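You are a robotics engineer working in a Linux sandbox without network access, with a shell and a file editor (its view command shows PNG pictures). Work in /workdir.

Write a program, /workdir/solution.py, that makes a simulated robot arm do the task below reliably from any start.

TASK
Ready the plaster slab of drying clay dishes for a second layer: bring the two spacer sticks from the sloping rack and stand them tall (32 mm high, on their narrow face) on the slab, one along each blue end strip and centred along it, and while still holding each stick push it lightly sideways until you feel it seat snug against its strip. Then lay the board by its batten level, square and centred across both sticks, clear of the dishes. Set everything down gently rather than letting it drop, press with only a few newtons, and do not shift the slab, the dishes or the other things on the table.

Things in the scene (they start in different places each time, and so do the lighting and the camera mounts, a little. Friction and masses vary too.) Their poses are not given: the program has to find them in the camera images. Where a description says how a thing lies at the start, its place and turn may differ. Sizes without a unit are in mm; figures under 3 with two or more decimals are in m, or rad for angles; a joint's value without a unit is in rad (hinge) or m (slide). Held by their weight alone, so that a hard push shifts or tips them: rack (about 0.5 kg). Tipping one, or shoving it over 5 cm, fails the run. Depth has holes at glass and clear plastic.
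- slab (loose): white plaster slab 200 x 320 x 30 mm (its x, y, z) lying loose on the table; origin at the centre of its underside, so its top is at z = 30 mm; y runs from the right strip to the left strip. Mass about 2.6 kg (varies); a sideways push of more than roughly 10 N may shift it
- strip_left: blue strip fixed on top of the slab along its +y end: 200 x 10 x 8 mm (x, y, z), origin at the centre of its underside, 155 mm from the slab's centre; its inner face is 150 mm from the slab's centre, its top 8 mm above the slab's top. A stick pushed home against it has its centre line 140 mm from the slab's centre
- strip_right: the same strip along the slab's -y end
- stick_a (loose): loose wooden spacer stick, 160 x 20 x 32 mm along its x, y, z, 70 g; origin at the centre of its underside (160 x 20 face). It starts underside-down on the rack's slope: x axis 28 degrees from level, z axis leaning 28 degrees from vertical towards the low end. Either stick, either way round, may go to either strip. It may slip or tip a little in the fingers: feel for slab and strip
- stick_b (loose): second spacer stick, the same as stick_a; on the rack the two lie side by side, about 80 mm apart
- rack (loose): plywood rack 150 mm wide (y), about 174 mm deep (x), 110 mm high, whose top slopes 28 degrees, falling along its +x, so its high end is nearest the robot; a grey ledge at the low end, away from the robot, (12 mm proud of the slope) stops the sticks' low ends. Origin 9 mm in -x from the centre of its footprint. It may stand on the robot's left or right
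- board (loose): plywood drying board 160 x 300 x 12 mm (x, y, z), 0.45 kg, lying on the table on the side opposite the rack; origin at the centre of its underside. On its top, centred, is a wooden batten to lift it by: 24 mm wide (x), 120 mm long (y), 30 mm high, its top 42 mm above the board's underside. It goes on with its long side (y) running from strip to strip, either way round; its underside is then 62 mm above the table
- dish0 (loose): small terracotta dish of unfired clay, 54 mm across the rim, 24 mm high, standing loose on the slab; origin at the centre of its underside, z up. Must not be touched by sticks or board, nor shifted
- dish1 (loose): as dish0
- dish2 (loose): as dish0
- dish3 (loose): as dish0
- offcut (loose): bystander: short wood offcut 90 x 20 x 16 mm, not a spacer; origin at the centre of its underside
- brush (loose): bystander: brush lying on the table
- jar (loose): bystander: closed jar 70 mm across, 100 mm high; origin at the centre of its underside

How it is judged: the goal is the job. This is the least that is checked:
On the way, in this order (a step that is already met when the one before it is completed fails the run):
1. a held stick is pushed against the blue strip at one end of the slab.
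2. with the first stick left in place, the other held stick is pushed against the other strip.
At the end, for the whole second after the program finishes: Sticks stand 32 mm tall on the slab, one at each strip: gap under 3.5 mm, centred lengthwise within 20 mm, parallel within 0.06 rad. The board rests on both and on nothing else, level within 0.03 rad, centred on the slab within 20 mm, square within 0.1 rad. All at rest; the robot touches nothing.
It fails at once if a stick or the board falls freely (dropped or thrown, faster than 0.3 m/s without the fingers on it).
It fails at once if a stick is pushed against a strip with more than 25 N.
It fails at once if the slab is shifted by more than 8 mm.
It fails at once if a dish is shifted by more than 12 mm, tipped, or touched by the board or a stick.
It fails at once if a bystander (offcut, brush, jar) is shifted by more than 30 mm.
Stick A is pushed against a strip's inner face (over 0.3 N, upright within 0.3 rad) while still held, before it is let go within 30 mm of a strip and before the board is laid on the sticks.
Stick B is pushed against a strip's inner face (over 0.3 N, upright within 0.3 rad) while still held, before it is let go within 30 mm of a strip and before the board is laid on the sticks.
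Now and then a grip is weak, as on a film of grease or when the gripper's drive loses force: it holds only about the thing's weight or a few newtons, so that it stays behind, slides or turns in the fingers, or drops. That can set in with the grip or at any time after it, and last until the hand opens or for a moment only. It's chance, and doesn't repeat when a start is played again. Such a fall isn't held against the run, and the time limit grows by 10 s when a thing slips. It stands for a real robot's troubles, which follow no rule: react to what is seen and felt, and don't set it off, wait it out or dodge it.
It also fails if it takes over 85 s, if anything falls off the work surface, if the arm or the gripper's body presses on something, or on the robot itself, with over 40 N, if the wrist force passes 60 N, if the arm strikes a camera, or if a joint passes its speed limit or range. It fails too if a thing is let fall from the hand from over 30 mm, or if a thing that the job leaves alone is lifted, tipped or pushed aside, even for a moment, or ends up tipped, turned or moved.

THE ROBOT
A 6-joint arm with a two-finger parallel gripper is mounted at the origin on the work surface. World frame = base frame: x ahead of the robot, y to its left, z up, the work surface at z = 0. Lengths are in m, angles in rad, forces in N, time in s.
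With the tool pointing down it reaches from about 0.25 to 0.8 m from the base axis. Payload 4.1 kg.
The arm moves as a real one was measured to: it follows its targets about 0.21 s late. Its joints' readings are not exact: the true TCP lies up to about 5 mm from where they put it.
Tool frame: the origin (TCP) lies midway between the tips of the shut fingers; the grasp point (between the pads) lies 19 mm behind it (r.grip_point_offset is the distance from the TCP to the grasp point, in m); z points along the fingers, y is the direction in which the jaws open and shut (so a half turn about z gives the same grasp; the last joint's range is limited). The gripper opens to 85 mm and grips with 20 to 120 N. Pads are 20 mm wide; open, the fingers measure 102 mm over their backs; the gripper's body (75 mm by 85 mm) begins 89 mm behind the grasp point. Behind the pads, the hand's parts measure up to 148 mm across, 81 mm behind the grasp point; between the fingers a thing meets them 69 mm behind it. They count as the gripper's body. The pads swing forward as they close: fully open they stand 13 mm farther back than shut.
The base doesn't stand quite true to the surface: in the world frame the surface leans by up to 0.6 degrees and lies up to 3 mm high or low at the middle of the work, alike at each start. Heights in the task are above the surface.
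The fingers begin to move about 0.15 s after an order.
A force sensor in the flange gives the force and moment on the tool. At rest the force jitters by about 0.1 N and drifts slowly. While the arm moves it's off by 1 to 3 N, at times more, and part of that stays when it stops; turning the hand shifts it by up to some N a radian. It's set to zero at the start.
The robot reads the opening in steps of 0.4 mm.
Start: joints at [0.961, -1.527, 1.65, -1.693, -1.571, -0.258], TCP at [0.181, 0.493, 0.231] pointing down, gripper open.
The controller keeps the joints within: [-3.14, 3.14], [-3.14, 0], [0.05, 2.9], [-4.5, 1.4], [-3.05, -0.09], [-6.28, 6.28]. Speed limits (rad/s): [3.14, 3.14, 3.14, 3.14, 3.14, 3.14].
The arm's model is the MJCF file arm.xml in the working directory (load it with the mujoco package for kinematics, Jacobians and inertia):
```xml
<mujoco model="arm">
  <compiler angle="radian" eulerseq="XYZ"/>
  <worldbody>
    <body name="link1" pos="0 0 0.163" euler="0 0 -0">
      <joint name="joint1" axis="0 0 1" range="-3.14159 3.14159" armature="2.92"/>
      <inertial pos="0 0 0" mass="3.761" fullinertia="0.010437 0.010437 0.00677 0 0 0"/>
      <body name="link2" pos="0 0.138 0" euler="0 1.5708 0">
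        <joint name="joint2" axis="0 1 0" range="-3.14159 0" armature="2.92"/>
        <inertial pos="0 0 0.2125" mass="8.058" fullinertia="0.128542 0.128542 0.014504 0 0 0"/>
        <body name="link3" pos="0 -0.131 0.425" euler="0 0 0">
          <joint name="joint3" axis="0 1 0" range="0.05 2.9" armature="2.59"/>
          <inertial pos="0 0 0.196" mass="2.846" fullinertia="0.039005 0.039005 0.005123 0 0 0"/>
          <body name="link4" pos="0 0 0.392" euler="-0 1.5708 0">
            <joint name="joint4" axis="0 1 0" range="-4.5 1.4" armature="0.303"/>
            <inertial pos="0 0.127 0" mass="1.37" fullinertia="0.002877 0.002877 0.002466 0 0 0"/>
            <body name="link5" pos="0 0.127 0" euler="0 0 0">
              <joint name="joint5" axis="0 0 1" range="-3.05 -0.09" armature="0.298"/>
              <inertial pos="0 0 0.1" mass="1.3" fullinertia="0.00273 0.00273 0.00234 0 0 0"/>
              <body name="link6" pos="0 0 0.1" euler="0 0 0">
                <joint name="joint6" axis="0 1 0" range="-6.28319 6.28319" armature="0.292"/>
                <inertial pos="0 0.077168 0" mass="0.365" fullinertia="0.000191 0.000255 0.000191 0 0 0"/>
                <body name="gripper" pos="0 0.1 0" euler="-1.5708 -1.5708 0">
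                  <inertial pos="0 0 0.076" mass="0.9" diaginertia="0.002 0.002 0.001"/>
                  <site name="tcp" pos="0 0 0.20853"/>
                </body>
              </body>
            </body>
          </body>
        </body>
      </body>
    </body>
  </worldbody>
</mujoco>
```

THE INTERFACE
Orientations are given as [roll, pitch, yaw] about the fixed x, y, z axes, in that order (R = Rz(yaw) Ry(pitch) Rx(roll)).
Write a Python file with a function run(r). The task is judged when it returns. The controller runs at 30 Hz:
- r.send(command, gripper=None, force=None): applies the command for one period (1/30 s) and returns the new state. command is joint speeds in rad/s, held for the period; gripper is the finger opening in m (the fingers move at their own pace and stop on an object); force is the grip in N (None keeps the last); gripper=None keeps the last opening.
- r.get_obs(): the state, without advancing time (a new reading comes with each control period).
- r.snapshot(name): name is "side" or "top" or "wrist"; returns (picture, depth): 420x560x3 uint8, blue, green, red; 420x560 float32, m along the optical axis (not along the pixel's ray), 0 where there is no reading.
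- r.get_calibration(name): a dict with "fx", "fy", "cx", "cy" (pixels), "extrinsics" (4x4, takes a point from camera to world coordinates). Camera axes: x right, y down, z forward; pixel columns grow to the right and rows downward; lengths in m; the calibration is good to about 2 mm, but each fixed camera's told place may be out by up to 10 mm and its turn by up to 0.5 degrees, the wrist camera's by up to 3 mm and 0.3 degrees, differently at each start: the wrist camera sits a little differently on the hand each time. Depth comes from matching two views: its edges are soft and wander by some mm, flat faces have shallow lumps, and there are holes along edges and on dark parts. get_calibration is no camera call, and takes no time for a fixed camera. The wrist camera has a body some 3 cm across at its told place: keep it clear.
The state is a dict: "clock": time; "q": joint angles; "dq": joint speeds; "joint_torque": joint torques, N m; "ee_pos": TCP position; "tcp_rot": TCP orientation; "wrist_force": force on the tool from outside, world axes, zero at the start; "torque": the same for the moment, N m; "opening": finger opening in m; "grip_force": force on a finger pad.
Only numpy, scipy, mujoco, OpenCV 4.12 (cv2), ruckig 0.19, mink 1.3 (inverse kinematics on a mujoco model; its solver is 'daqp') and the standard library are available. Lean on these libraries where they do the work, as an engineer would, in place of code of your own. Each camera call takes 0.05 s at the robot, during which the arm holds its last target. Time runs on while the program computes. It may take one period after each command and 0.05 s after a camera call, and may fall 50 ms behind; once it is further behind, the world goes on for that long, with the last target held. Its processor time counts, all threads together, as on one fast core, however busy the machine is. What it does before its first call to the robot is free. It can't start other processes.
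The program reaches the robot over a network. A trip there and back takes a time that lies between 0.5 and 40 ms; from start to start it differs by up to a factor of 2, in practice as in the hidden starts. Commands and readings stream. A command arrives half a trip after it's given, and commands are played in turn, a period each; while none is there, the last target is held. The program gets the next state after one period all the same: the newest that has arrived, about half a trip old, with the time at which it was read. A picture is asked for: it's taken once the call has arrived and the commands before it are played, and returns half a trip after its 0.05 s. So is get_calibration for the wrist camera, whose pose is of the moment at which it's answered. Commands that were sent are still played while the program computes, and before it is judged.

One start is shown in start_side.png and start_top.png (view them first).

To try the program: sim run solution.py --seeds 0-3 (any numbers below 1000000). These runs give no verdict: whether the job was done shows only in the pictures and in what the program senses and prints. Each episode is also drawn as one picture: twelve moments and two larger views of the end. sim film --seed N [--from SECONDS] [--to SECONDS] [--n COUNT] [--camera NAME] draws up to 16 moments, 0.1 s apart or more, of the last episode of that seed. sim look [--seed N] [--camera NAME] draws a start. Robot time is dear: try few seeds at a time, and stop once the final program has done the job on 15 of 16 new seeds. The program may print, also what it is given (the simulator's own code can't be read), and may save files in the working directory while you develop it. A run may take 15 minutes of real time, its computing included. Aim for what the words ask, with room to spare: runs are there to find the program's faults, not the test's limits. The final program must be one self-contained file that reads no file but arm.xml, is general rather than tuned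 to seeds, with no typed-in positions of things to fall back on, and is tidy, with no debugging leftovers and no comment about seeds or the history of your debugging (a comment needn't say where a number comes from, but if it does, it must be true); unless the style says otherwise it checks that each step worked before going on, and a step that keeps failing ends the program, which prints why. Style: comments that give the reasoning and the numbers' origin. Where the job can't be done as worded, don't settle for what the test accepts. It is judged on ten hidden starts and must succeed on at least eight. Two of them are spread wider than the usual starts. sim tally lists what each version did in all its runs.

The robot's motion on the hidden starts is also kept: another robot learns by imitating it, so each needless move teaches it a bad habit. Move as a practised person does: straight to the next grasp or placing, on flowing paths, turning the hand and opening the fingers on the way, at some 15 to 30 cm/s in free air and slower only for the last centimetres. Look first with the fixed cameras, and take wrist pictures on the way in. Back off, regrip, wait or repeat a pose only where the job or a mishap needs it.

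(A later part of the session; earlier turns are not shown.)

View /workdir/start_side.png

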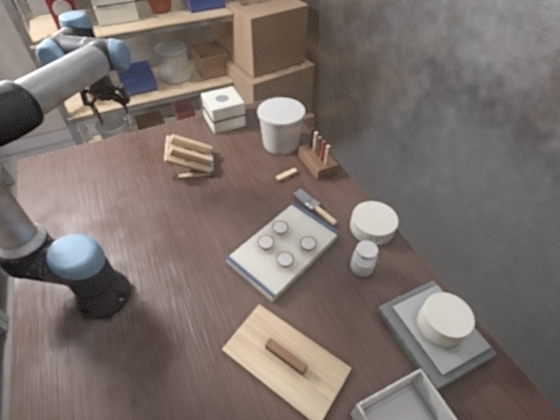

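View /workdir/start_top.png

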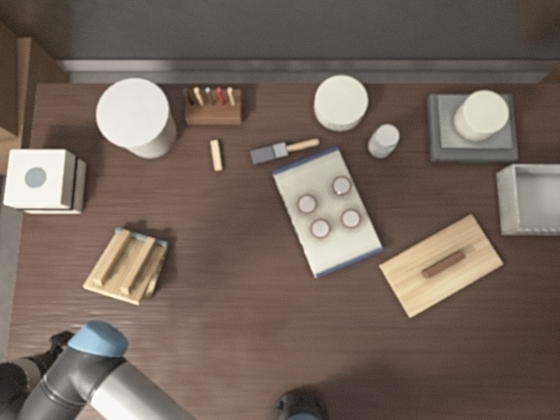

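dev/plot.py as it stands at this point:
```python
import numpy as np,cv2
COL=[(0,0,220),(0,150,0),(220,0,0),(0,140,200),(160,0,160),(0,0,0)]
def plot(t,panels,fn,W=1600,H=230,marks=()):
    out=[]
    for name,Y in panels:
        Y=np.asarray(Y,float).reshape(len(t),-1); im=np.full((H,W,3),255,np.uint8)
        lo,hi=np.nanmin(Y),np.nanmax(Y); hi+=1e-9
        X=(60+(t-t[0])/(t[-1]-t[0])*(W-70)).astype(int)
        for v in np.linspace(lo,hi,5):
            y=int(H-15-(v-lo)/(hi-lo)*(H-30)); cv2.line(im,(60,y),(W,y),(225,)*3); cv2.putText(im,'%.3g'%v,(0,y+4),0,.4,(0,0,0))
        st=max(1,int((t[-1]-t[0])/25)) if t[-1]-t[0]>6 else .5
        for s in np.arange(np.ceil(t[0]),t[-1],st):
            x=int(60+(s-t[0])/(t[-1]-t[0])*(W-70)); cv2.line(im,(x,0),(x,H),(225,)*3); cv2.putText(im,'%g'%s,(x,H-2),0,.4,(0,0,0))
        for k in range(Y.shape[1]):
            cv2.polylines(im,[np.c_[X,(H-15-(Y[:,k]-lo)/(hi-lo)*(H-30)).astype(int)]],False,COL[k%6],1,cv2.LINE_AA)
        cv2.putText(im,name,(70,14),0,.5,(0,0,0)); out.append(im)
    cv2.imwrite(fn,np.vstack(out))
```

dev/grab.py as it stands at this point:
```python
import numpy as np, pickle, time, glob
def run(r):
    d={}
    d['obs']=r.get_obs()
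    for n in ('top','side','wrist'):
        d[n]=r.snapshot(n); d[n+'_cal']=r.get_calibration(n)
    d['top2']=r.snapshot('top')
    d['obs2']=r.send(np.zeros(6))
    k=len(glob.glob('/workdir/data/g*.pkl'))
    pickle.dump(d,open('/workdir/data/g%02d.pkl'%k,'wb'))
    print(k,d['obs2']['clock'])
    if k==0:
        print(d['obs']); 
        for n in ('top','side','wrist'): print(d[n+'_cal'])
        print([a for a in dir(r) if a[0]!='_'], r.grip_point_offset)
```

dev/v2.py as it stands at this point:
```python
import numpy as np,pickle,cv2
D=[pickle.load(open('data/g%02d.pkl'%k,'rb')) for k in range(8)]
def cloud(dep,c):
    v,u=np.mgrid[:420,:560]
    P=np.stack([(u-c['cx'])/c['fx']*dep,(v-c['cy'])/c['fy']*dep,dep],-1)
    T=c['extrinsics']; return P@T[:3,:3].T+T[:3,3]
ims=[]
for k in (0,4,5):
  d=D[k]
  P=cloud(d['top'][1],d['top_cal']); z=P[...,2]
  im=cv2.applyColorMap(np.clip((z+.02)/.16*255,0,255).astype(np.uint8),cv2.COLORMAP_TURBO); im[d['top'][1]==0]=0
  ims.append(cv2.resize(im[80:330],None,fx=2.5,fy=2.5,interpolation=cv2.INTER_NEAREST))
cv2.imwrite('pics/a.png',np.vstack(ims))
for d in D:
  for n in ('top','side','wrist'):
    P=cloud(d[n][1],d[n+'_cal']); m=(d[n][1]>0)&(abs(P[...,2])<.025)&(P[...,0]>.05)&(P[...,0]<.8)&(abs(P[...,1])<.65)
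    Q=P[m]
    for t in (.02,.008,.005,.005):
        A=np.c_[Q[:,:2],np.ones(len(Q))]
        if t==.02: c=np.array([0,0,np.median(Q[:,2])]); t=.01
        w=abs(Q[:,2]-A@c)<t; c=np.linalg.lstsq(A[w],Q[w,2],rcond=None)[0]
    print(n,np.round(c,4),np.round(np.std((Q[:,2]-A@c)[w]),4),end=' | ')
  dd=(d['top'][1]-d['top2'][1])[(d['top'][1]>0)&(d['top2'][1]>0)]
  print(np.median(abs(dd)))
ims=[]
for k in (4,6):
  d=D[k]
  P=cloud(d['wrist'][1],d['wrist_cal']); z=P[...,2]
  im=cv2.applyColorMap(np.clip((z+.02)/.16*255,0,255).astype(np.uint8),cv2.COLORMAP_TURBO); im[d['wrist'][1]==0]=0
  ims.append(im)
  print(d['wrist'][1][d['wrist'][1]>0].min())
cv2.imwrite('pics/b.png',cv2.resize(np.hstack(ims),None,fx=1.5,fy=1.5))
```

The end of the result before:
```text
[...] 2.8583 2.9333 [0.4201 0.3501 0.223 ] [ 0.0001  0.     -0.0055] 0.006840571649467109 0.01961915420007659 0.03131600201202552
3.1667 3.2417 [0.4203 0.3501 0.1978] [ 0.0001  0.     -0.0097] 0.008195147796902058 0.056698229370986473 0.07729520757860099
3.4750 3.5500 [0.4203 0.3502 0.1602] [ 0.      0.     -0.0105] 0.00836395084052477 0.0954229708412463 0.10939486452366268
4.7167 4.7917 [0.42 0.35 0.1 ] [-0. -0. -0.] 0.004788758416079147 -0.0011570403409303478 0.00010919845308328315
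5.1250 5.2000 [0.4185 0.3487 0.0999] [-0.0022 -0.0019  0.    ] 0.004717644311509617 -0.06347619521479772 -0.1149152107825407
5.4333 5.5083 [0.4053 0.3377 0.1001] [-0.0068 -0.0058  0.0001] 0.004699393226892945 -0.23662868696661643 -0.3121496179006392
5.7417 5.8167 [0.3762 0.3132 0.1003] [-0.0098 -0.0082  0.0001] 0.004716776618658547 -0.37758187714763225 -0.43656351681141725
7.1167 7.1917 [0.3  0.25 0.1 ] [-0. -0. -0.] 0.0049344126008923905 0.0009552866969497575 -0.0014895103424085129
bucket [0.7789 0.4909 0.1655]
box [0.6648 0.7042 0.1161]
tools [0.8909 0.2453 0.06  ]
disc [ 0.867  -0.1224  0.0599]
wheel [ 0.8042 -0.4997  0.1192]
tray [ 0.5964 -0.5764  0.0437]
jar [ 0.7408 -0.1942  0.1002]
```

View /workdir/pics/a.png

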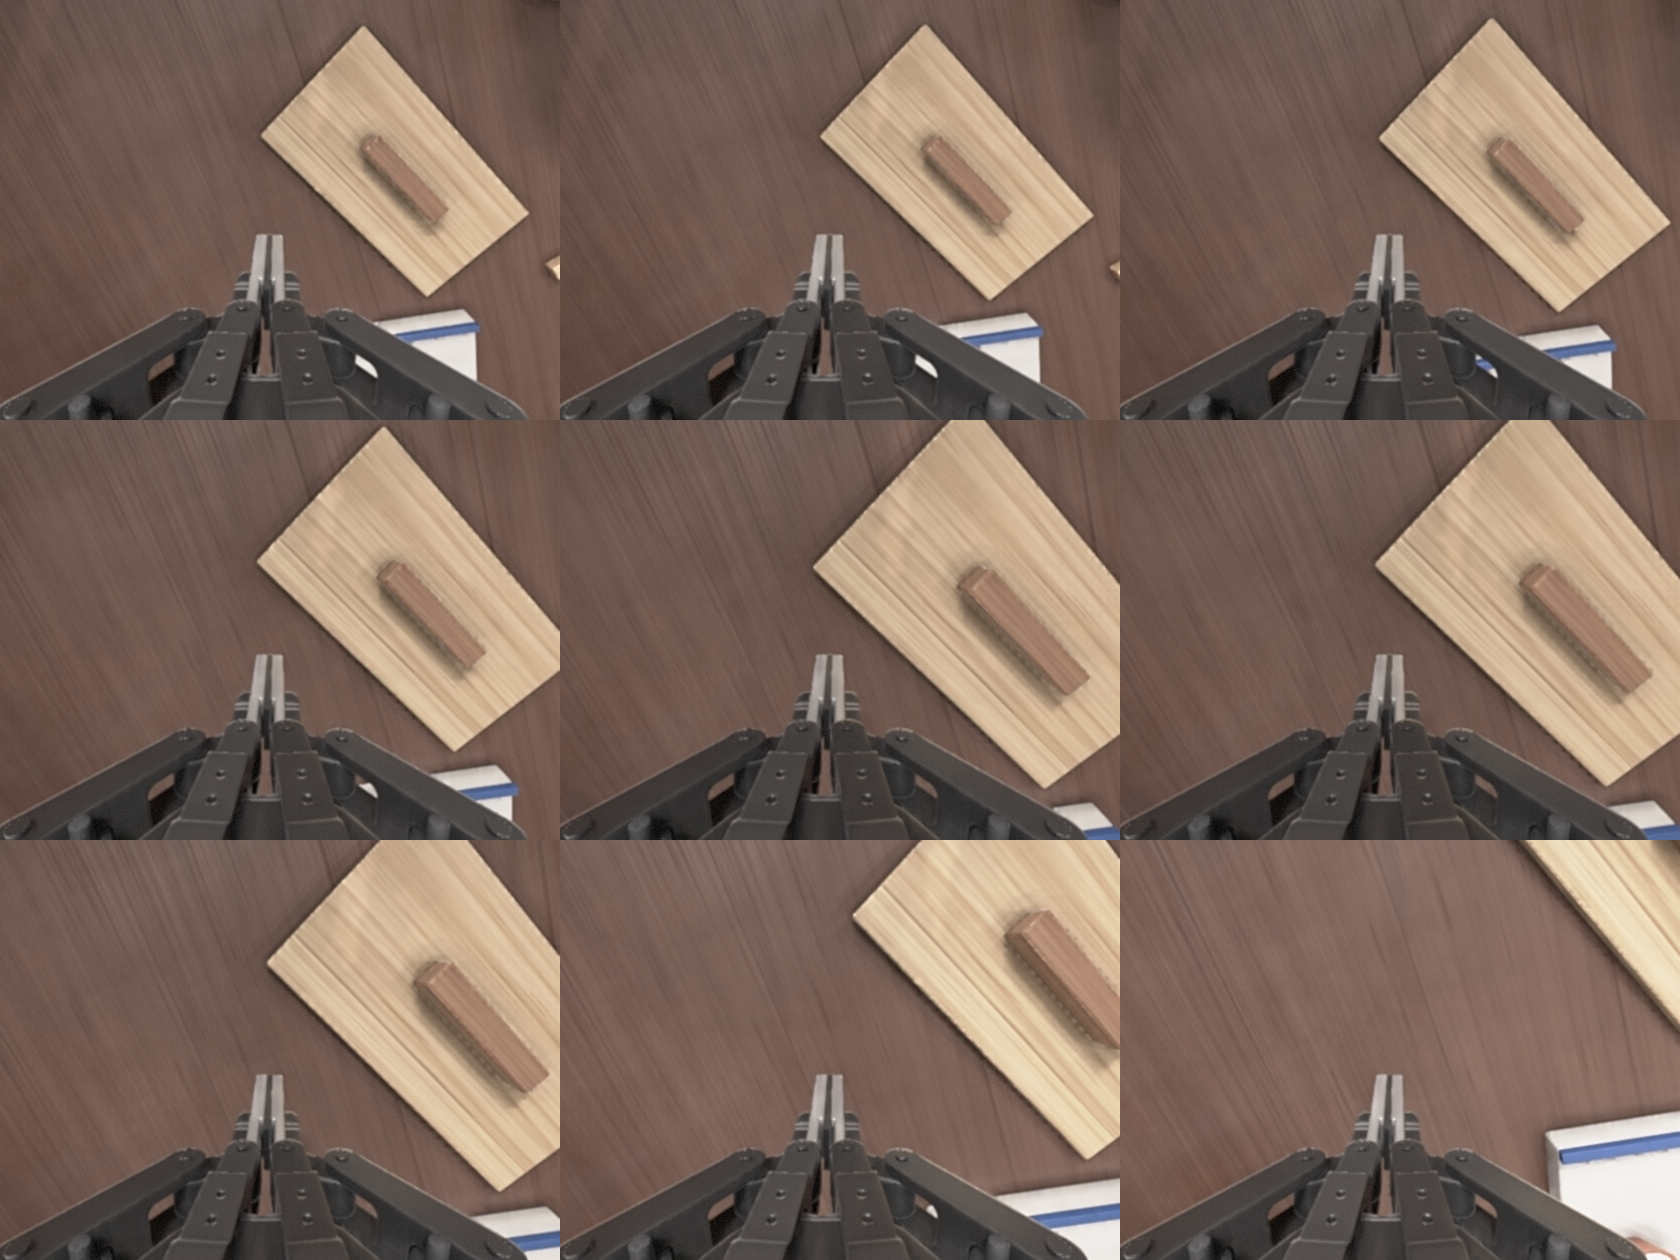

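```bash
cd /workdir; cat > dev/p0.py <<'E'
import numpy as np,cv2,pickle,time
from scipy.spatial.transform import Rotation
SLOPE=np.radians(28)
def cloud(dep,c):
    v,u=np.mgrid[:420,:560]
    P=np.stack([(u-c['cx'])/c['fx']*dep,(v-c['cy'])/c['fy']*dep,dep],-1)
    T=c['extrinsics']; return (P@T[:3,:3].T+T[:3,3])[dep>0]
# look at the wrist view of the rack in its own frame
for k in (4,):
    d=pickle.load(open('data/g%02d.pkl'%k,'rb')); P=cloud(d['wrist'][1],d['wrist_cal'])
    P=P[(P[:,2]>.02)&(P[:,2]<.16)&(P[:,0]>.25)&(P[:,1]>.25)]
    im=np.full((900,1400,3),255,np.uint8)
    for p in P:
        cv2.circle(im,(int((p[0]-.28)*4000),int(850-p[2]*4000)),0,(0,0,0))
        cv2.circle(im,(int(600+(p[1]-.36)*4000),int(850-(p[2]+(p[0]-.3)*np.tan(SLOPE))*4000)),0,(0,0,200))
    cv2.imwrite('pics/a.png',im)
E
python dev/p0.py
```

View /workdir/pics/a.png

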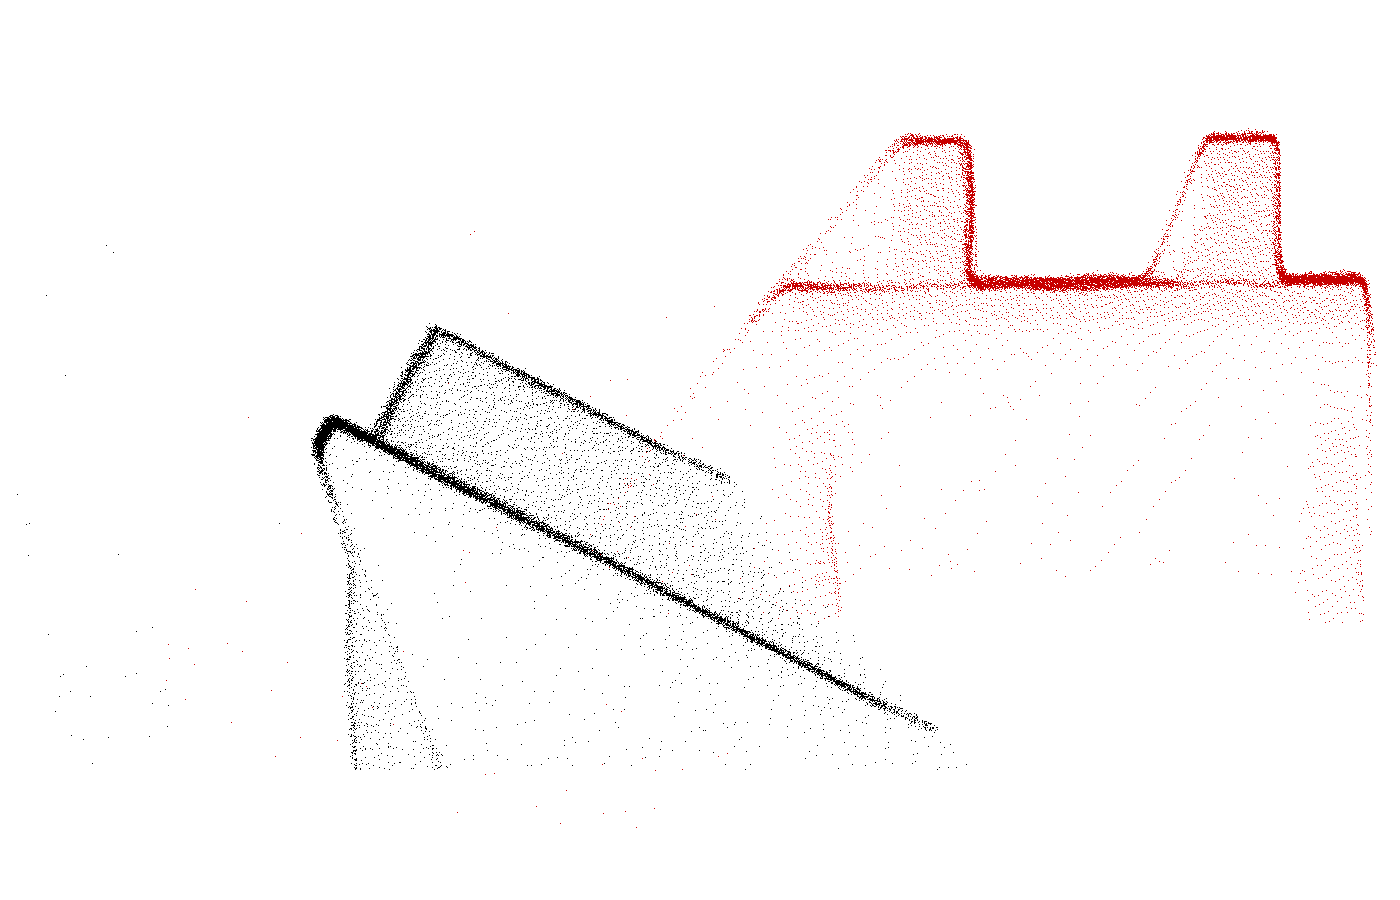

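```bash
cd /workdir; cat > solution.py <<'E'
"""Stand two spacer sticks against the slab's strips and lay the drying board across them."""
from collections import deque

import cv2
import mink
import mujoco
import numpy as np
import ruckig
from scipy.spatial.transform import Rotation

cv2.setNumThreads(1)

STICK = (0.160, 0.020, 0.032)
BATTEN = (0.120, 0.024, 0.042)
BOARD = (0.300, 0.160, 0.012)
SLAB = (0.200, 0.320, 0.030)
STRIP = (0.200, 0.010, 0.008)
STRIP_Y = 0.155
SEAT_Y = 0.140
RACK = (0.174, 0.150, 0.110)
SLOPE = np.radians(28)
DT = 1 / 30
LAG = 7
STICK_TIPS = 0.015
BATTEN_TIPS = 0.020
TOOL_FLIP = np.diag([1.0, -1.0, -1.0, 1.0])


class Failure(Exception):
    pass


def frame(x=0.0, y=0.0, z=0.0, yaw=0.0, pitch=0.0, roll=0.0):
    pose = np.eye(4)
    pose[:3, :3] = Rotation.from_euler("ZYX", [yaw, pitch, roll]).as_matrix()
    pose[:3, 3] = x, y, z
    return pose


def coords(pose, near_yaw=0.0):
    yaw, pitch, roll = Rotation.from_matrix(pose[:3, :3]).as_euler("ZYX")
    return np.r_[pose[:3, 3], near_yaw + wrap(yaw - near_yaw), pitch, roll]


def wrap(angle):
    return (angle + np.pi) % (2 * np.pi) - np.pi


def apply(pose, points):
    return points @ pose[:3, :3].T + pose[:3, 3]


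inv = np.linalg.inv
HALF_TURN = frame(yaw=np.pi)


def robust_fit(inputs, values, tolerances):
    design = np.column_stack([inputs, np.ones(len(values))]).astype(float)
    fit = np.r_[np.zeros(design.shape[1] - 1), np.median(values)]
    for tolerance in tolerances:
        near = np.abs(design @ fit - values) < tolerance
        if near.sum() < 2 * len(fit):
            break
        fit = np.linalg.lstsq(design[near], values[near], rcond=None)[0]
    return fit


class View:
    def __init__(self, picture, lens, camera, hand=None):
        self.image, self.depth = picture
        self.lens, self.camera, self.hand = lens, camera, hand
        rows, cols = np.indices(self.depth.shape, dtype=np.float32)
        self.cloud = np.dstack([(cols - lens["cx"]) / lens["fx"] * self.depth,
                                (rows - lens["cy"]) / lens["fy"] * self.depth, self.depth]).astype(np.float32)

    def in_frame(self, pose):
        return cv2.transform(self.cloud, (inv(pose) @ self.camera)[:3])

    def hidden(self, reach):
        near = (self.depth > 0) & (self.in_frame(self.hand)[..., 2] > -reach)
        return cv2.dilate(near.astype(np.uint8), np.ones((7, 7), np.uint8)) > 0

    def points(self, pose, box, hidden=None):
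        local = self.in_frame(pose)
        keep = (cv2.inRange(local, box[0], box[1]) > 0) & (self.depth > 0)
        return local[keep if hidden is None else keep & ~hidden]

    def pixels(self, points):
        local = apply(inv(self.camera), points)
        lens = self.lens
        return local[..., :2] / local[..., 2:] * [lens["fx"], lens["fy"]] + [lens["cx"], lens["cy"]]


class HeightMap:
    CELL = 0.004
    LOW, HIGH = np.array([0.0, -0.85]), np.array([1.0, 0.85])

    def __init__(self, view):
        points = view.points(np.eye(4), ((*self.LOW, -0.04), (*self.HIGH, 0.20)))
        self.plane = robust_fit(points[::7, :2], points[::7, 2], (0.012, 0.007, 0.005))
        height = points[:, 2] - points[:, :2] @ self.plane[:2] - self.plane[2]
        shape = tuple(self.cells(self.HIGH) + 1)
        index = np.ravel_multi_index(tuple(self.cells(points[:, :2]).T), shape, mode="clip")
        total, count = (cv2.GaussianBlur(np.bincount(index, w, shape[0] * shape[1]).reshape(shape).astype(np.float32),
                                         (5, 5), 0.7) for w in (height, None))
        self.height = total / np.maximum(count, 1e-3)

    def cells(self, xy):
        return np.rint((xy - self.LOW) / self.CELL).astype(int)

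    def table(self, x, y):
        return self.plane @ (x, y, 1)

    def patch(self, pose, half, cell):
        xs, ys = (np.arange(-round(h / cell), round(h / cell) + 1) * cell for h in half)
        turn = pose[1::-1, 1::-1] * cell / self.CELL
        corner = (pose[:2, :2] @ (xs[0], ys[0]) + pose[:2, 3] - self.LOW) / self.CELL
        return xs, ys, cv2.warpAffine(self.height, np.c_[turn, corner[::-1]], (len(ys), len(xs)),
                                      flags=cv2.INTER_LINEAR | cv2.WARP_INVERSE_MAP)

    def match(self, shape, size, levels, centre, reach, yaws, cell):
        def layers(height):
            return np.dstack([np.clip((height - level) / 0.006 + 0.5, 0, 1) for level in levels]).astype(np.float32)
        half = np.array(size[:2]) / 2 + 0.016
        xs, ys, _ = self.patch(np.eye(4), half, cell)
        model = layers(shape(xs[:, None], ys[None, :]))
        best = np.inf, None
        for yaw in yaws:
            pose = frame(*centre, yaw=yaw)
            us, vs, height = self.patch(pose, half + reach, cell)
            misfit, _, (j, i), _ = cv2.minMaxLoc(cv2.matchTemplate(layers(height), model, cv2.TM_SQDIFF))
            if misfit < best[0]:
                best = misfit, pose @ frame(us[i] - xs[0], vs[j] - ys[0])
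        return best[0] / model.sum(), best[1]

    def find(self, name, shape, size, levels):
        yaws = np.radians(np.arange(-90, 90, 10))
        _, pose = self.match(shape, size, levels, (self.LOW + self.HIGH) / 2, 0.65, yaws, 0.012)
        for spread, cell in ((8, 0.004), (2, 0.002)):
            yaws = coords(pose)[3] + np.radians(np.linspace(-spread, spread, 7))
            misfit, pose = self.match(shape, size, levels, pose[:2, 3], 4 * cell, yaws, cell)
        self.misfit = misfit
        if misfit > 0.6:
            raise Failure(f"the top camera does not show the {name}")
        pose[2, 3] = self.table(*pose[:2, 3])
        return pose


def block(x, y, size):
    return size[2] * ((np.abs(x) < size[0] / 2) & (np.abs(y) < size[1] / 2))


def slab_shape(x, y):
    return block(x, y, SLAB)


def board_shape(x, y):
    return np.maximum(block(x, y, BOARD), block(x, y, BATTEN))


def rack_shape(x, y):
    return block(x, y, (*RACK[:2], 1)) * (RACK[2] - (x + RACK[0] / 2) * np.tan(SLOPE))


def sticks_on_rack(heights, rack):
    xs, ys, height = heights.patch(rack, (0.05, 0.066), 0.002)
    ridge = cv2.blur((height - rack_shape(xs[:, None], 0 * ys)).mean(0)[None], (9, 1))[0]
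    seat = frame(-RACK[0] / 2, 0, RACK[2], pitch=SLOPE) @ frame(0.092)
    return [rack @ seat @ frame(y=ys[half][np.argmax(ridge[half])]) for half in (ys < -0.015, ys > 0.015)]
E
cat > dev/t1.py <<'E'
import sys,pickle,time,glob; sys.path.insert(0,'.')
from solution import *
np.set_printoptions(precision=3,suppress=True,linewidth=170)
ims=[]
for f in sorted(glob.glob('data/g*.pkl')):
    d=pickle.load(open(f,'rb')); t=time.process_time()
    v=View(d['top'],d['top_cal'],d['top_cal']['extrinsics']); H=HeightMap(v)
    s=H.find('slab',slab_shape,SLAB,(.016,.07)); m=[H.misfit]
    b=H.find('b',board_shape,BOARD,(.006,.025)); m+=[H.misfit]
    k=H.find('r',rack_shape,RACK,(.015,.05,.085)); m+=[H.misfit]
    st=sticks_on_rack(H,k); t=time.process_time()-t
    xs,ys,h=H.patch(s,(.09,.14),.002); dy=np.abs(ys)[(h>.043).any(0)].max()
    print(coords(s)[[0,1,3]],coords(b)[[0,1,3]],coords(k)[[0,1,3]],np.array(m),[round(np.hypot(*a[:2,3]),3) for a in st],round(np.linalg.norm(st[0][:3,3]-st[1][:3,3]),3),'dish',dy,'t %.2f'%t)
    im=cv2.resize(v.image,None,fx=2,fy=2)
    for T,S in [(s,SLAB),(b,BOARD),(b,BATTEN)]+[(a,STICK) for a in st]:
        P=apply(T,np.array([[x*S[0]/2,y*S[1]/2,S[2]] for x,y in((1,1),(1,-1),(-1,-1),(-1,1))]))
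        cv2.polylines(im,[(v.pixels(P)*2+.5).round().astype(int)],True,(0,255,0),1)
    ims.append(im[260:660,120:1020])
cv2.imwrite('pics/a.png',np.vstack([np.hstack(ims[i:i+2]) for i in range(0,8,2)]))
E
python dev/t1.py
```

View /workdir/pics/a.png

```text
[ 0.475 -0.059 -0.186] [ 0.562  0.297 -1.129] [ 0.574 -0.352  0.023] [0.04  0.064 0.234] [np.float64(0.686), np.float64(0.644)] 0.08 dish 0.07200000000000001 t 0.28
[ 0.566 -0.022 -0.582] [0.569 0.42  0.477] [ 0.383 -0.42  -0.128] [0.051 0.094 0.233] [np.float64(0.591), np.float64(0.539)] 0.08 dish 0.07 t 0.27
[ 0.522 -0.018  0.617] [ 0.516  0.412 -0.093] [ 0.414 -0.366 -0.57 ] [0.067 0.064 0.226] [np.float64(0.554), np.float64(0.541)] 0.084 dish 0.078 t 0.26
[ 0.537 -0.087  0.256] [ 0.582  0.324 -0.023] [ 0.463 -0.464 -0.07 ] [0.053 0.078 0.264] [np.float64(0.674), np.float64(0.626)] 0.074 dish 0.066 t 0.26
[0.54  0.062 0.721] [ 0.391 -0.313  1.001] [ 0.446  0.48  -0.023] [0.053 0.066 0.24 ] [np.float64(0.623), np.float64(0.682)] 0.078 dish 0.076 t 0.26
[ 0.548  0.017 -0.64 ] [ 0.525 -0.366  0.814] [0.435 0.322 0.175] [0.054 0.069 0.241] [np.float64(0.52), np.float64(0.557)] 0.082 dish 0.082 t 0.26
[ 0.571 -0.002 -0.14 ] [ 0.453  0.335 -0.221] [ 0.518 -0.314 -0.198] [0.047 0.059 0.222] [np.float64(0.612), np.float64(0.588)] 0.07 dish 0.07 t 0.26
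[ 0.531 -0.08  -0.489] [0.494 0.417 1.036] [ 0.467 -0.476  0.244] [0.045 0.054 0.267] [np.float64(0.697), np.float64(0.626)] 0.082 dish 0.064 t 0.25
```

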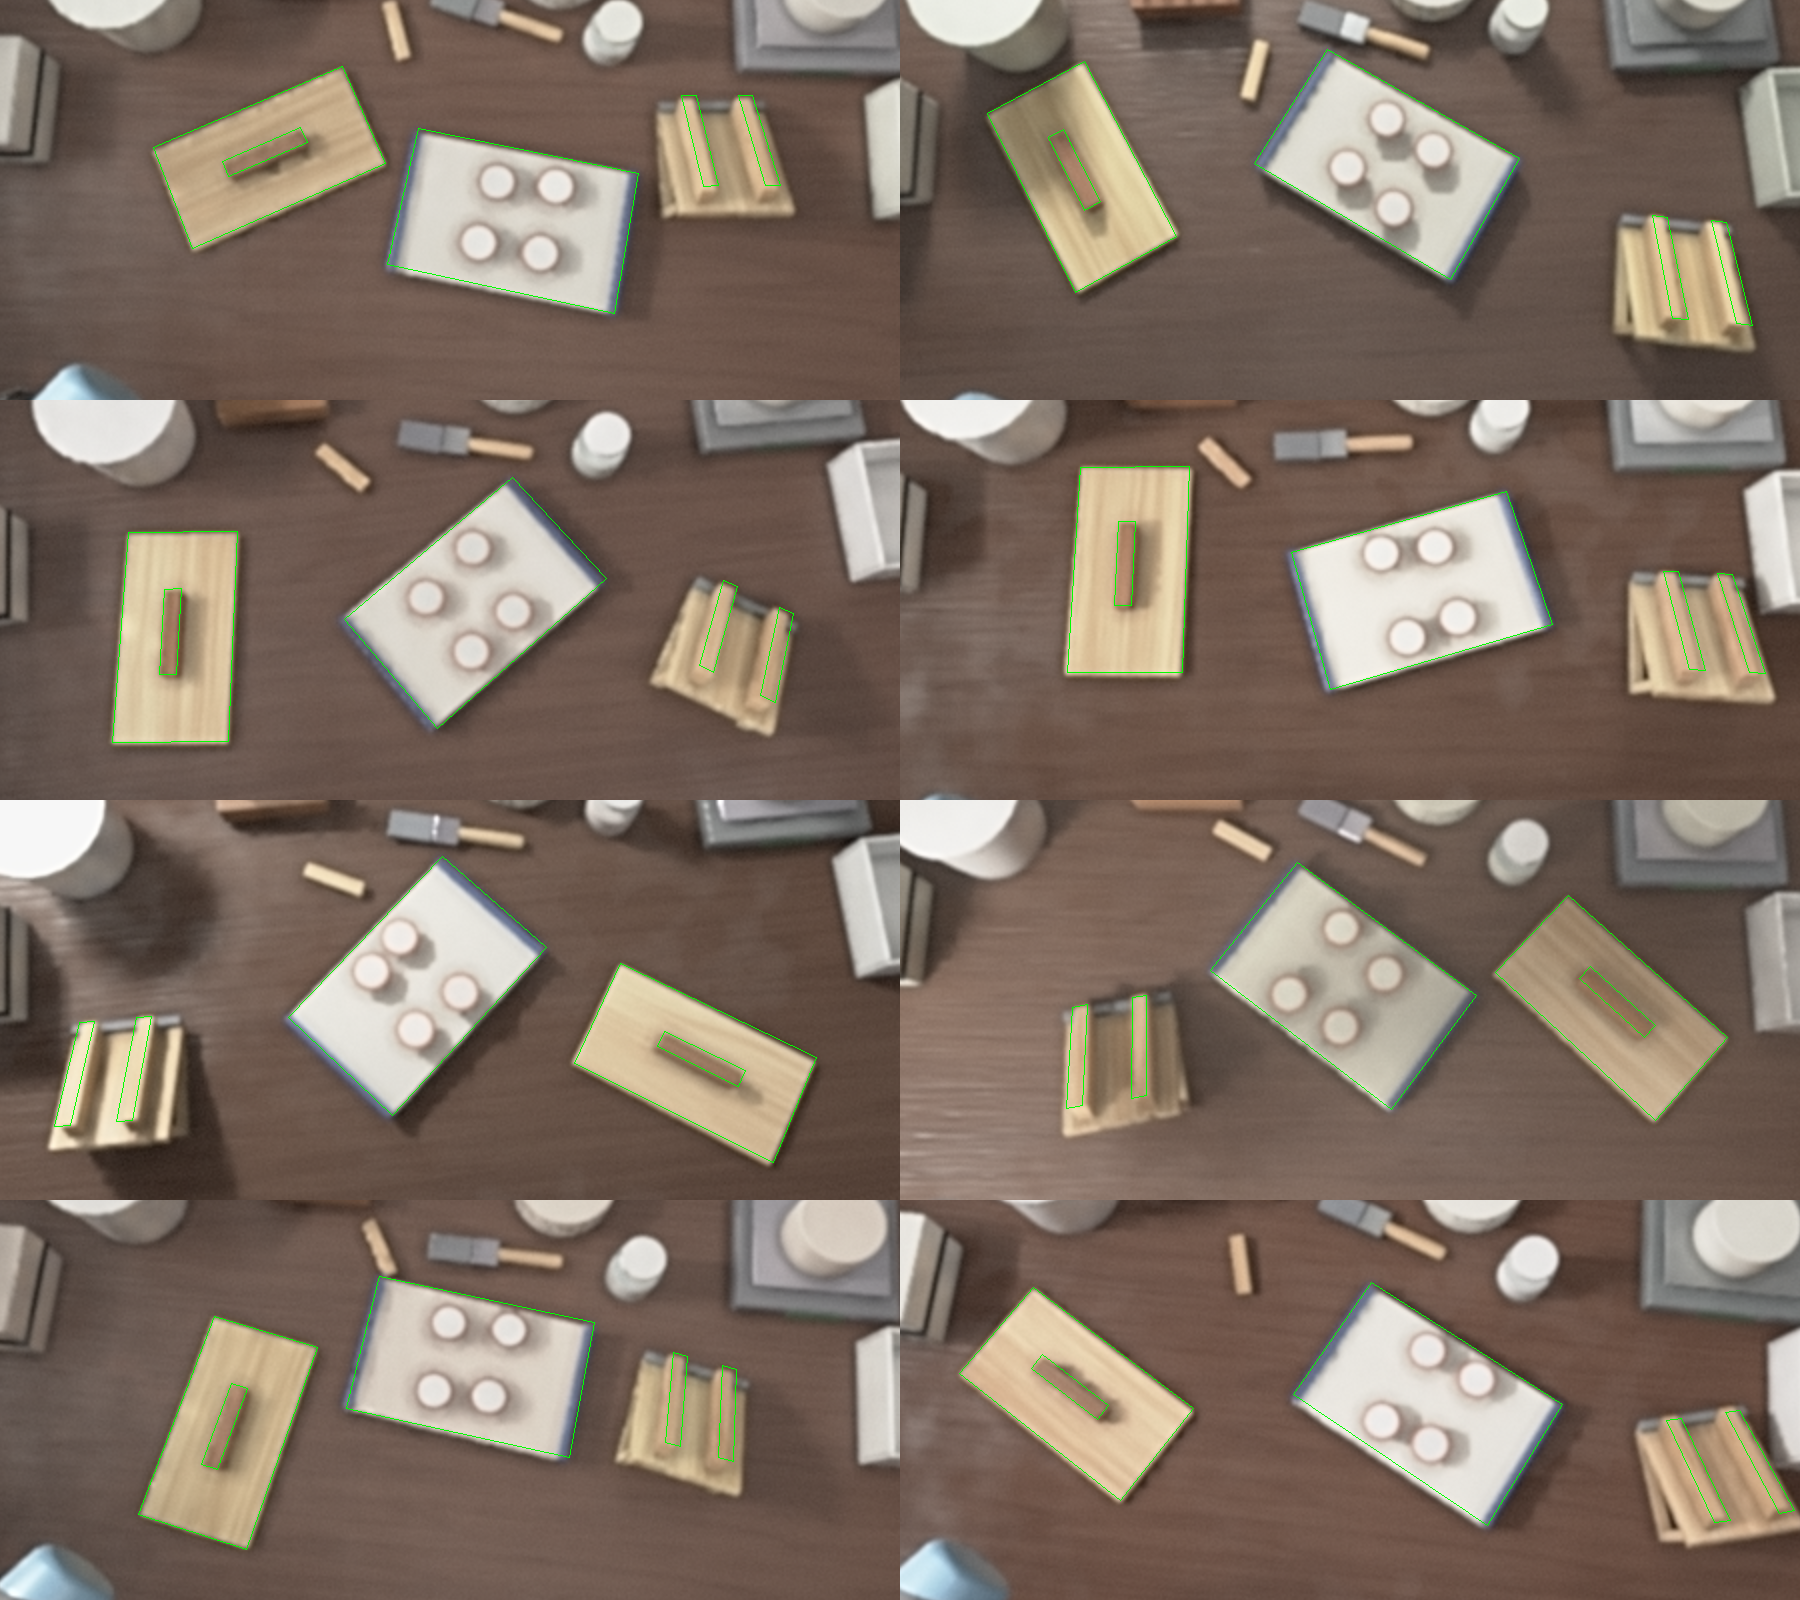

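```bash
cd /workdir; sed -i 's/^from scipy.spatial.transform import Rotation/from scipy.spatial.transform import Rotation\nfrom scipy.stats import siegelslopes/' solution.py; cat >> solution.py <<'E'


def fit_bar(points, size, both_ends=True):
    """Pose of a bar from the points round it, given in the frame of a guess at it."""
    length, width, top = size
    x, y, z = points.T
    crest = []
    for middle in np.arange(-0.045, 0.05, 0.010):
        part = np.abs(x - middle) < 0.005
        if part.sum() > 30:
            level = np.percentile(z[part], 90)
            crest.append((middle, np.median(y[part & (z > level - 0.004)]), level))
    if len(crest) < 3:
        return None
    at, across, up = np.transpose(crest)
    side, level = np.array(siegelslopes(across, at)), np.array(siegelslopes(up, at))
    for _ in range(2):
        off = np.abs(y - np.polyval(side, x))
        face = (off < width / 2 + 0.004) & (np.abs(z - np.polyval(level, x)) < 0.003)
        if face.sum() < 200:
            return None
        side = np.polyfit(x[face], y[face], 1)
        core = face & (off < width / 2 - 0.004)
        level = np.polyfit(x[core], z[core], 1)
    pitch, yaw = -np.arctan(level[0]), np.arctan(side[0])
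    ends = np.percentile(x[core], (0.5, 99.5)) / np.cos(pitch)
    if both_ends and abs(ends[1] - ends[0] - length) > 0.02:
        return None
    middle = (ends.mean() if both_ends else ends[1] + 0.002 - length / 2) * np.cos(pitch)
    return frame(middle, np.polyval(side, middle), np.polyval(level, middle), yaw, pitch) @ frame(z=-top)


def see_bar(view, guess, size):
    box = (-size[0] / 2 - 0.035, -0.035, 0.0), (size[0] / 2 + 0.035, 0.035, size[2] + 0.03)
    shift = fit_bar(view.points(guess, box, view.hidden(0.005)), size)
    return None if shift is None else guess @ shift


def see_held(view, held, size):
    guess = view.hand @ held
    box = (-size[0] / 2 - 0.03, -0.016, 0.012), (size[0] / 2 + 0.03, 0.016, size[2] + 0.04)
    points = view.points(guess, box)
    points = points[np.abs(apply(held, points)[:, 0]) > 0.024]
    shift = fit_bar(points, size, both_ends=False)
    if shift is None:
        return None
    x, y, z, _, pitch, _ = coords(held @ shift)
    return frame(x, y, z, pitch=pitch)


def see_strip(view, guess):
    """guess: frame at the centre of the strip's underside, y outward or inward"""
    hidden = view.hidden(0.026)
    inward = np.sign((inv(guess) @ view.slab_centre)[1])
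    points = view.points(guess @ frame(y=0.075 * inward), ((-0.085, -0.06, -0.012), (0.085, 0.06, 0.012)), hidden)[::5]
    if len(points) < 200:
        return None
    a, b, c = robust_fit(points[:, :2], points[:, 2], (0.004, 0.002, 0.0015))
    guess = guess @ frame(z=c - b * 0.075 * inward, pitch=-a, roll=b)
    xs, ys = np.arange(-0.140, 0.140, 0.001), np.arange(-0.040, 0.040, 0.0005)
    grid = np.dstack([*np.meshgrid(xs, ys, indexing="ij"), np.full((len(xs), len(ys)), STRIP[2] / 2)])
    where = view.pixels(apply(guess, grid)).astype(np.float32)
    image = cv2.remap(view.image, where, None, cv2.INTER_LINEAR).astype(np.float32)
    blind = cv2.remap(hidden.astype(np.uint8), where, None, cv2.INTER_NEAREST, borderValue=1) > 0
    blueness = np.where(blind, 0, image[..., 0] - image[..., 2])
    blue = blueness > max(20, 0.5 * np.percentile(blueness, 98))
    count, labels, stats, _ = cv2.connectedComponentsWithStats(blue.astype(np.uint8))
    if count < 2:
        return None
    blue = labels == 1 + np.argmax(stats[1:, cv2.CC_STAT_AREA])
    cut = (cv2.dilate(blue.astype(np.uint8), np.ones((3, 3), np.uint8)) > 0) & blind
    present = blue.sum(1) * 0.0005 > 0.004
    whole = ~cut.any(1) & (blue.sum(1) * 0.0005 > STRIP[1] - 0.002)
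    if whole.sum() < 40:
        return None
    middles = (blue[whole] @ ys) / blue[whole].sum(1)
    slope, offset = robust_fit(xs[whole], middles, (0.004, 0.001, 0.0005))
    ends = []
    for index, sign in zip(np.flatnonzero(present)[[0, -1]], (-1, 1)):
        beside = np.abs(ys - slope * xs[index] - offset) < STRIP[1] / 4
        if 4 < index < len(xs) - 5 and not blind[index - 4:index + 5, beside].any():
            ends.append(xs[index] - sign * STRIP[0] / 2)
    middle = np.mean(ends) if ends else 0.0
    return guess @ frame(middle, slope * middle + offset, yaw=np.arctan(slope))


def stroke(change, speed=0.30, accel=0.7):
    """Per-period steps of one jerk-limited move."""
    length = max(np.linalg.norm(change[:3]), 0.2 * np.linalg.norm(change[3:]), 1e-5)
    request, path = ruckig.InputParameter(1), ruckig.Trajectory(1)
    request.target_position, request.max_velocity = [length], [speed]
    request.max_acceleration, request.max_jerk = [accel], [5 * accel]
    ruckig.Ruckig(1).calculate(request, path)
    times = np.linspace(0, path.duration, int(np.ceil(path.duration / DT)) + 1)
    return np.outer(np.diff([path.at_time(t)[0][0] for t in times]) / length, change)


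def blend(change, ticks):
    t = np.linspace(0, 1, ticks + 1)
    return np.outer(np.diff(t ** 3 * (10 - 15 * t + 6 * t * t)), change)


UP = np.array([0, 0, 1.0, 0, 0, 0])


class Arm:
    def __init__(self, r, model):
        self.r = r
        self.state = r.get_obs()
        self.joints = mink.Configuration(model, self.state["q"])
        self.trial = mink.Configuration(model, self.state["q"])
        self.task = mink.FrameTask("tcp", "site", position_cost=1.0, orientation_cost=0.3)
        self.limits = [mink.ConfigurationLimit(model)]
        self.target = coords(self.hand_at(self.state["q"]))
        self.plan = np.zeros((0, 6))
        self.order = {}
        self.forces = deque(maxlen=30)
        self.lens = r.get_calibration("wrist")
        self.mount = inv(self.hand()) @ self.lens["extrinsics"]

    def hand_at(self, q):
        self.trial.update(q)
        return self.trial.get_transform_frame_to_world("tcp", "site").as_matrix() @ TOOL_FLIP

    def hand(self):
        return self.hand_at(self.state["q"])

    def goal(self):
        return self.target + self.plan.sum(0)

    def solve(self, joints, hand, rounds):
        self.task.set_target(mink.SE3.from_matrix(hand @ TOOL_FLIP))
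        for _ in range(rounds):
            joints.integrate_inplace(mink.solve_ik(joints, [self.task], 1.0, "daqp", 1e-6, limits=self.limits), 1.0)
        return joints.q

    def elbow(self, hand):
        self.trial.update(self.joints.q)
        start = coords(self.hand_at(self.joints.q))
        for pose in np.linspace(start, coords(hand, start[3]), 6)[1:]:
            self.solve(self.trial, frame(*pose), 1)
        return self.solve(self.trial, hand, 3)[2]

    def add(self, steps, start=0):
        missing = max(0, start + len(steps) - len(self.plan))
        self.plan = np.vstack([self.plan, np.zeros((missing, 6))])
        self.plan[start:start + len(steps)] += steps

    def aim(self, hand, ticks):
        goal = self.goal()
        self.add(blend(coords(hand, goal[3]) - goal, ticks))

    def fingers(self, opening, force=None):
        self.order = {"gripper": opening, "force": force}

    def step(self, extra=0.0):
        self.target = self.target + self.plan[:1].sum(0) + extra
        self.plan = self.plan[1:]
        before = self.joints.q
        speeds = (self.solve(self.joints, frame(*self.target), 2) - before) / DT
        speeds *= min(1.0, 2.6 / max(np.abs(speeds).max(), 1e-9))
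        self.joints.update(before + speeds * DT)
        self.state = self.r.send(speeds, **self.order)
        self.forces.append(np.r_[self.state["wrist_force"], self.state["torque"]])

    def follow(self, left=0):
        while len(self.plan) > left:
            self.step()

    def wait(self, ticks):
        for _ in range(ticks):
            self.step()

    def look(self):
        before = self.r.get_obs()
        picture = self.r.snapshot("wrist")
        self.state = after = self.r.get_obs()
        share = np.clip(1 - 0.05 / max(after["clock"] - before["clock"], 0.05), 0, 1)
        hand = self.hand_at(before["q"] + share * (after["q"] - before["q"]))
        return View(picture, self.lens, hand @ self.mount, hand)


def outline(size, pose=np.eye(4)):
    xs, ys = (np.linspace(-side / 2, side / 2, int(side / 0.03) + 2) for side in size[:2])
    return apply(pose, np.array([(x, y, 0) for x in xs for y in ys]))


FINGERS = np.vstack([outline((0.02, 0.075)), outline((0.04, 0.148), frame(z=0.06))])


class Job:
    def __init__(self, r, model):
        self.r = r
        self.arm = Arm(r, model)
        lens = r.get_calibration("top")
        self.heights = heights = HeightMap(View(r.snapshot("top"), lens, lens["extrinsics"]))
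        self.slab = heights.find("slab", slab_shape, SLAB, (0.016, 0.070))
        self.board = heights.find("board", board_shape, BOARD, (0.006, 0.025))
        self.rack = heights.find("rack", rack_shape, RACK, (0.015, 0.050, 0.085))
        self.sticks = sticks_on_rack(heights, self.rack)
        self.seated = []

    def travel(self, hand, body, rise, drop):
        arm = self.arm
        start = arm.goal()
        goal = coords(hand, start[3])
        across = stroke((goal - start) * (1 - UP))
        route = start + np.cumsum(across, 0)
        turns = Rotation.from_euler("ZYX", route[:, 3:]).as_matrix()
        swept = np.einsum("nij,kj->nki", turns, body)
        floor = cv2.dilate(self.heights.height, cv2.getStructuringElement(cv2.MORPH_ELLIPSE, (11, 11)))
        i, j = np.moveaxis(np.clip(self.heights.cells(swept[..., :2] + route[:, None, :2]), 0, np.array(floor.shape) - 1), -1, 0)
        needed = (floor[i, j] + 0.020 - swept[..., 2]).max(1) + self.heights.table(*goal[:2])
        cruise = max(needed.max(), start[2] + rise, goal[2] + drop)
        lift, sink = stroke(UP * (cruise - start[2]), 0.25), stroke(UP * (goal[2] - cruise), 0.20, 0.5)
        ticks = np.arange(len(across))
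        risen = np.searchsorted(np.cumsum(lift[:, 2]), np.maximum(needed - start[2], rise) - 1e-4)
        fallen = np.searchsorted(np.cumsum(-sink[::-1, 2]), np.maximum(needed - goal[2], drop) - 1e-4)
        first = len(arm.plan)
        begin = first + max(0, (risen - ticks).max())
        end = max(begin + (ticks + fallen).max() + 1, first + len(lift) // 2 + len(sink))
        arm.add(lift, first)
        arm.add(across, begin)
        arm.add(sink, end - len(sink))
        return end - begin - len(across)

    def facing(self, pose):
        """pose or its half turn, whichever the hand reaches with less turning."""
        now = self.arm.goal()
        swing = np.arctan2(pose[1, 3], pose[0, 3]) - np.arctan2(now[1], now[0])
        return min((pose, pose @ HALF_TURN), key=lambda p: abs(coords(p, now[3])[3] - now[3] - swing / 2))

    def pick(self, guess, size, tips, force):
        arm = self.arm
        guess = self.facing(guess)
        tilt = coords(guess)[4]
        for share in (0.0, 0.25, 0.5, 0.75):
            grip = frame(z=tips, pitch=-share * tilt)
            if arm.elbow(frame(z=0.07) @ guess @ grip) > 0.65:
                break
        arm.fingers(size[1] + 0.032)
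        vertical = self.travel(guess @ grip, FINGERS, 0.03, 0.055)
        arm.follow(vertical + 6)
        bar = see_bar(arm.look(), guess, size)
        if bar is None:
            raise Failure("bar not seen")
        print("pick", share, np.round(coords(inv(guess) @ bar), 4))
        arm.aim(bar @ grip, 13)
        arm.follow()
        arm.wait(2)
        arm.fingers(0.0, force)
        arm.wait(16)
        print("opening", arm.state["opening"], arm.state["grip_force"])
        return inv(grip)

    def feel(self, direction, speed, force, reach):
        arm = self.arm
        move = np.r_[direction, 0, 0, 0]
        rest = np.median(np.array(arm.forces)[-5:, :3], 0)
        for _ in range(int(reach / speed / DT)):
            arm.step(move * speed * DT)
            if (rest - arm.state["wrist_force"]) @ direction > force:
                arm.step(move * ((arm.hand()[:3, 3] - arm.target[:3]) @ direction) * 0.8)
                return True
        return False

    def set_stick(self, guess, end):
        arm = self.arm
        held = self.pick(guess, STICK, STICK_TIPS, 30)
        strip = self.facing(self.slab @ frame(0, end * STRIP_Y, SLAB[2]))
        inward = np.sign((inv(strip) @ self.slab)[1, 3])

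        def place(gap, height):
            return strip @ frame(0, inward * (STRIP_Y - SEAT_Y + gap), height) @ inv(held)

        vertical = self.travel(place(0.010, 0.014), np.vstack([outline(STICK, held), FINGERS]), 0.02, 0.04)
        arm.follow(vertical + 10)
        for gap, height, ticks in ((0.010, 0.014, 16), (0.003, 0.002, 15)):
            view = arm.look()
            view.slab_centre = self.slab[:, 3]
            now = see_held(view, held, STICK)
            seen = see_strip(view, strip)
            print("held", None if now is None else np.round(coords(now), 4), "strip", None if seen is None else np.round(coords(inv(strip) @ seen), 4))
            if now is not None:
                held = now
            if seen is not None:
                strip = seen
            arm.aim(place(gap, height), ticks)
            arm.follow()
        arm.wait(6)
        print("down", self.feel(-strip[:3, 2], 0.0015, 2.0, 0.006), np.round(coords(inv(strip) @ arm.hand() @ held), 4), arm.state["clock"])
        arm.wait(10)
        print("side", self.feel(-inward * strip[:3, 1], 0.002, 3.0, 0.008), np.round(coords(inv(strip) @ arm.hand() @ held), 4), arm.state["clock"])
        arm.wait(10)
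        self.seated.append(arm.hand() @ held)
        self.slab = strip @ frame(0, inward * STRIP_Y, -SLAB[2]) @ (np.eye(4) if inward == -end else HALF_TURN)
        arm.fingers(0.04)
        arm.wait(8)

    def lay_board(self):
        arm = self.arm
        held = self.pick(self.board, BATTEN, BATTEN_TIPS, 60)
        a, b = (stick[:3, 3] for stick in self.seated)
        span = b - a
        rest = self.facing(frame(*(a + b) / 2, np.arctan2(span[1], span[0]), -np.arctan2(span[2], np.hypot(*span[:2]))) @ frame(z=STICK[2]))
        vertical = self.travel(rest @ frame(z=0.003) @ inv(held), outline(BOARD, held), 0.02, 0.025)
        arm.follow(vertical + 6)
        now = see_held(arm.look(), held, BATTEN)
        print("held", np.round(coords(now), 4))
        held = now
        arm.aim(rest @ frame(z=0.003) @ inv(held), 14)
        arm.follow()
        arm.wait(6)
        print("down", self.feel(-rest[:3, 2], 0.002, 4.5, 0.008), np.round(coords(inv(rest) @ arm.hand() @ held), 4), arm.state["clock"])
        arm.wait(10)
        arm.fingers(0.056)
        arm.wait(8)
        arm.add(stroke(UP * 0.08, 0.2))
        arm.follow()

    def run(self):
        here = self.arm.hand()[:3, 3]
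        sticks = sorted(self.sticks, key=lambda s: np.linalg.norm(s[:3, 3] - self.slab[:3, 3]))
        ends = sorted((1, -1), key=lambda e: np.linalg.norm((self.slab @ frame(y=e * STRIP_Y) - self.rack)[:3, 3]))
        for stick, end in zip(sticks, ends):
            self.set_stick(stick, end)
        self.lay_board()


def run(r):
    model = mujoco.MjModel.from_xml_path("arm.xml")
    try:
        Job(r, model).run()
    except Failure as reason:
        print("Stopped:", reason)
E
cat > dev/wrap.py <<'E'

# ---- logging wrapper (development only) ----
import pickle as _pk, traceback as _tb, os as _os, time as _tm
class _Log:
    def __init__(s,r): s.r=r; s.L=[]; s.P=[]; s.C={}; s.grip_point_offset=r.grip_point_offset
    def get_obs(s): return s.r.get_obs()
    def get_calibration(s,n): s.C[n]=s.r.get_calibration(n); return s.C[n]
    def send(s,c,**k):
        o=s.r.send(c,**k); s.L.append(dict(o,cmd=np.array(c),order=k)); return o
    def snapshot(s,n):
        a=s.r.get_obs(); p=s.r.snapshot(n); s.P.append((n,a,p,s.r.get_obs())); return p
_run=run
def run(r):
    g=_Log(r)
    try: _run(g)
    except Exception: print(_tb.format_exc())
    finally:
        name='/workdir/data/r_%d.pkl'%(abs(g.C['top']['extrinsics'][0,3])*1e6%1e5)
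        _pk.dump((g.L,g.P,g.C),open(name,'wb')); print('log',name)
E
cat > dev/go.sh <<'E'
cd /workdir; cat solution.py $2 dev/wrap.py > dev/logged.py; sim run dev/logged.py --seeds $1
E
cat > dev/show.py <<'E'
import numpy as np,pickle,sys,cv2; sys.path.insert(0,'dev')
from plot import plot
from scipy.spatial.transform import Rotation as Ro
L,P,C=pickle.load(open('data/r_%s.pkl'%sys.argv[1],'rb'))
if len(sys.argv)>2: L=[l for l in L if float(sys.argv[2])<=l['clock']<=float(sys.argv[3])]
g=lambda k:np.array([l[k] for l in L]); t=g('clock')
v=np.gradient(g('ee_pos'),t,axis=0); R=Ro.from_euler('xyz',g('tcp_rot')).as_matrix()*[1,-1,-1]
loc=lambda a:np.einsum('nji,nj->ni',R,a)
first=[('v',np.c_[v,np.linalg.norm(v,axis=1)]),('z',g('ee_pos')[:,2]),('dq',g('dq'))] if len(sys.argv)==2 else [('pos hand mm',(g('ee_pos')-g('ee_pos')[-1])@R[-1]*1e3)]
plot(t,first+[('F hand',loc(g('wrist_force'))),('M hand',loc(g('torque'))),('open, grip/1000',np.c_[g('opening'),g('grip_force')/1e3])],'pics/a.png')
print('gaps',[(round(a,2),round(b,3)) for a,b in zip(t,np.diff(t)) if b>.05])
W=[cv2.putText(p[2][0].copy(),'%.1f'%p[1]['clock'],(5,25),0,.8,(0,255,0),2) for p in P]
while len(W)%3: W.append(W[0]*0)
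cv2.imwrite('pics/b.png',np.vstack([np.hstack(W[i:i+3]) for i in range(0,len(W),3)]))
E
sh dev/go.sh 3
```

```text
seed 3: ran (37.3 s, 0.22 s of it while the program computed)
  peaks (forces smoothed over 0.04 s; joint_speed as a share of its limit): {'wrist_N': 14.74, 'joint_speed': 0.54}
  printed:
    pick 0.0 [-0.0003  0.0078 -0.0058  0.0142 -0.0078 -0.    ]
    opening 0.017759999999999998 32.28570342063904
    held [ 0.0003 -0.0014 -0.0155  0.      0.002   0.    ] strip None
    held [ 0.0003 -0.0015 -0.0155  0.      0.0014  0.    ] strip None
    down True [-0.0001  0.0195  0.0016  0.0009  0.0002  0.0031] 9.3
    side False [ 0.0001  0.0119  0.0014  0.0009 -0.0001  0.003 ] 13.6333
    pick 0.0 [ 0.0003  0.0075 -0.0052  0.0133 -0.0073 -0.    ]
    opening 0.017759999999999998 32.23271191120148
    held [ 0.0008 -0.0013 -0.0156  0.      0.0005  0.    ] strip [-0.0005 -0.0008  0.0029  0.0013 -0.0084  0.0064]
    held [ 0.0003 -0.0015 -0.0156  0.      0.0005  0.    ] strip [0.     0.0001 0.0001 0.0016 0.0015 0.0019]
    down True [ 0.     -0.018  -0.0004  0.     -0.     -0.    ] 23.325
    side True [ 0.0001 -0.0153 -0.0004 -0.0003 -0.0001 -0.0009] 25.425
    pick 0.0 [ 0.0013 -0.0011  0.0045  0.0311  0.0041  0.    ]
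    opening 0.02035 60.99413864314556
    held [-0.0003 -0.0014 -0.0213  0.     -0.0023  0.    ]
    down True [-0.     -0.0001  0.      0.      0.0001 -0.0004] 34.4417
    log /workdir/data/r_29797.pkl
seed 3 drawn, picture: /workdir/pics/film_10_3.png
1 run
```

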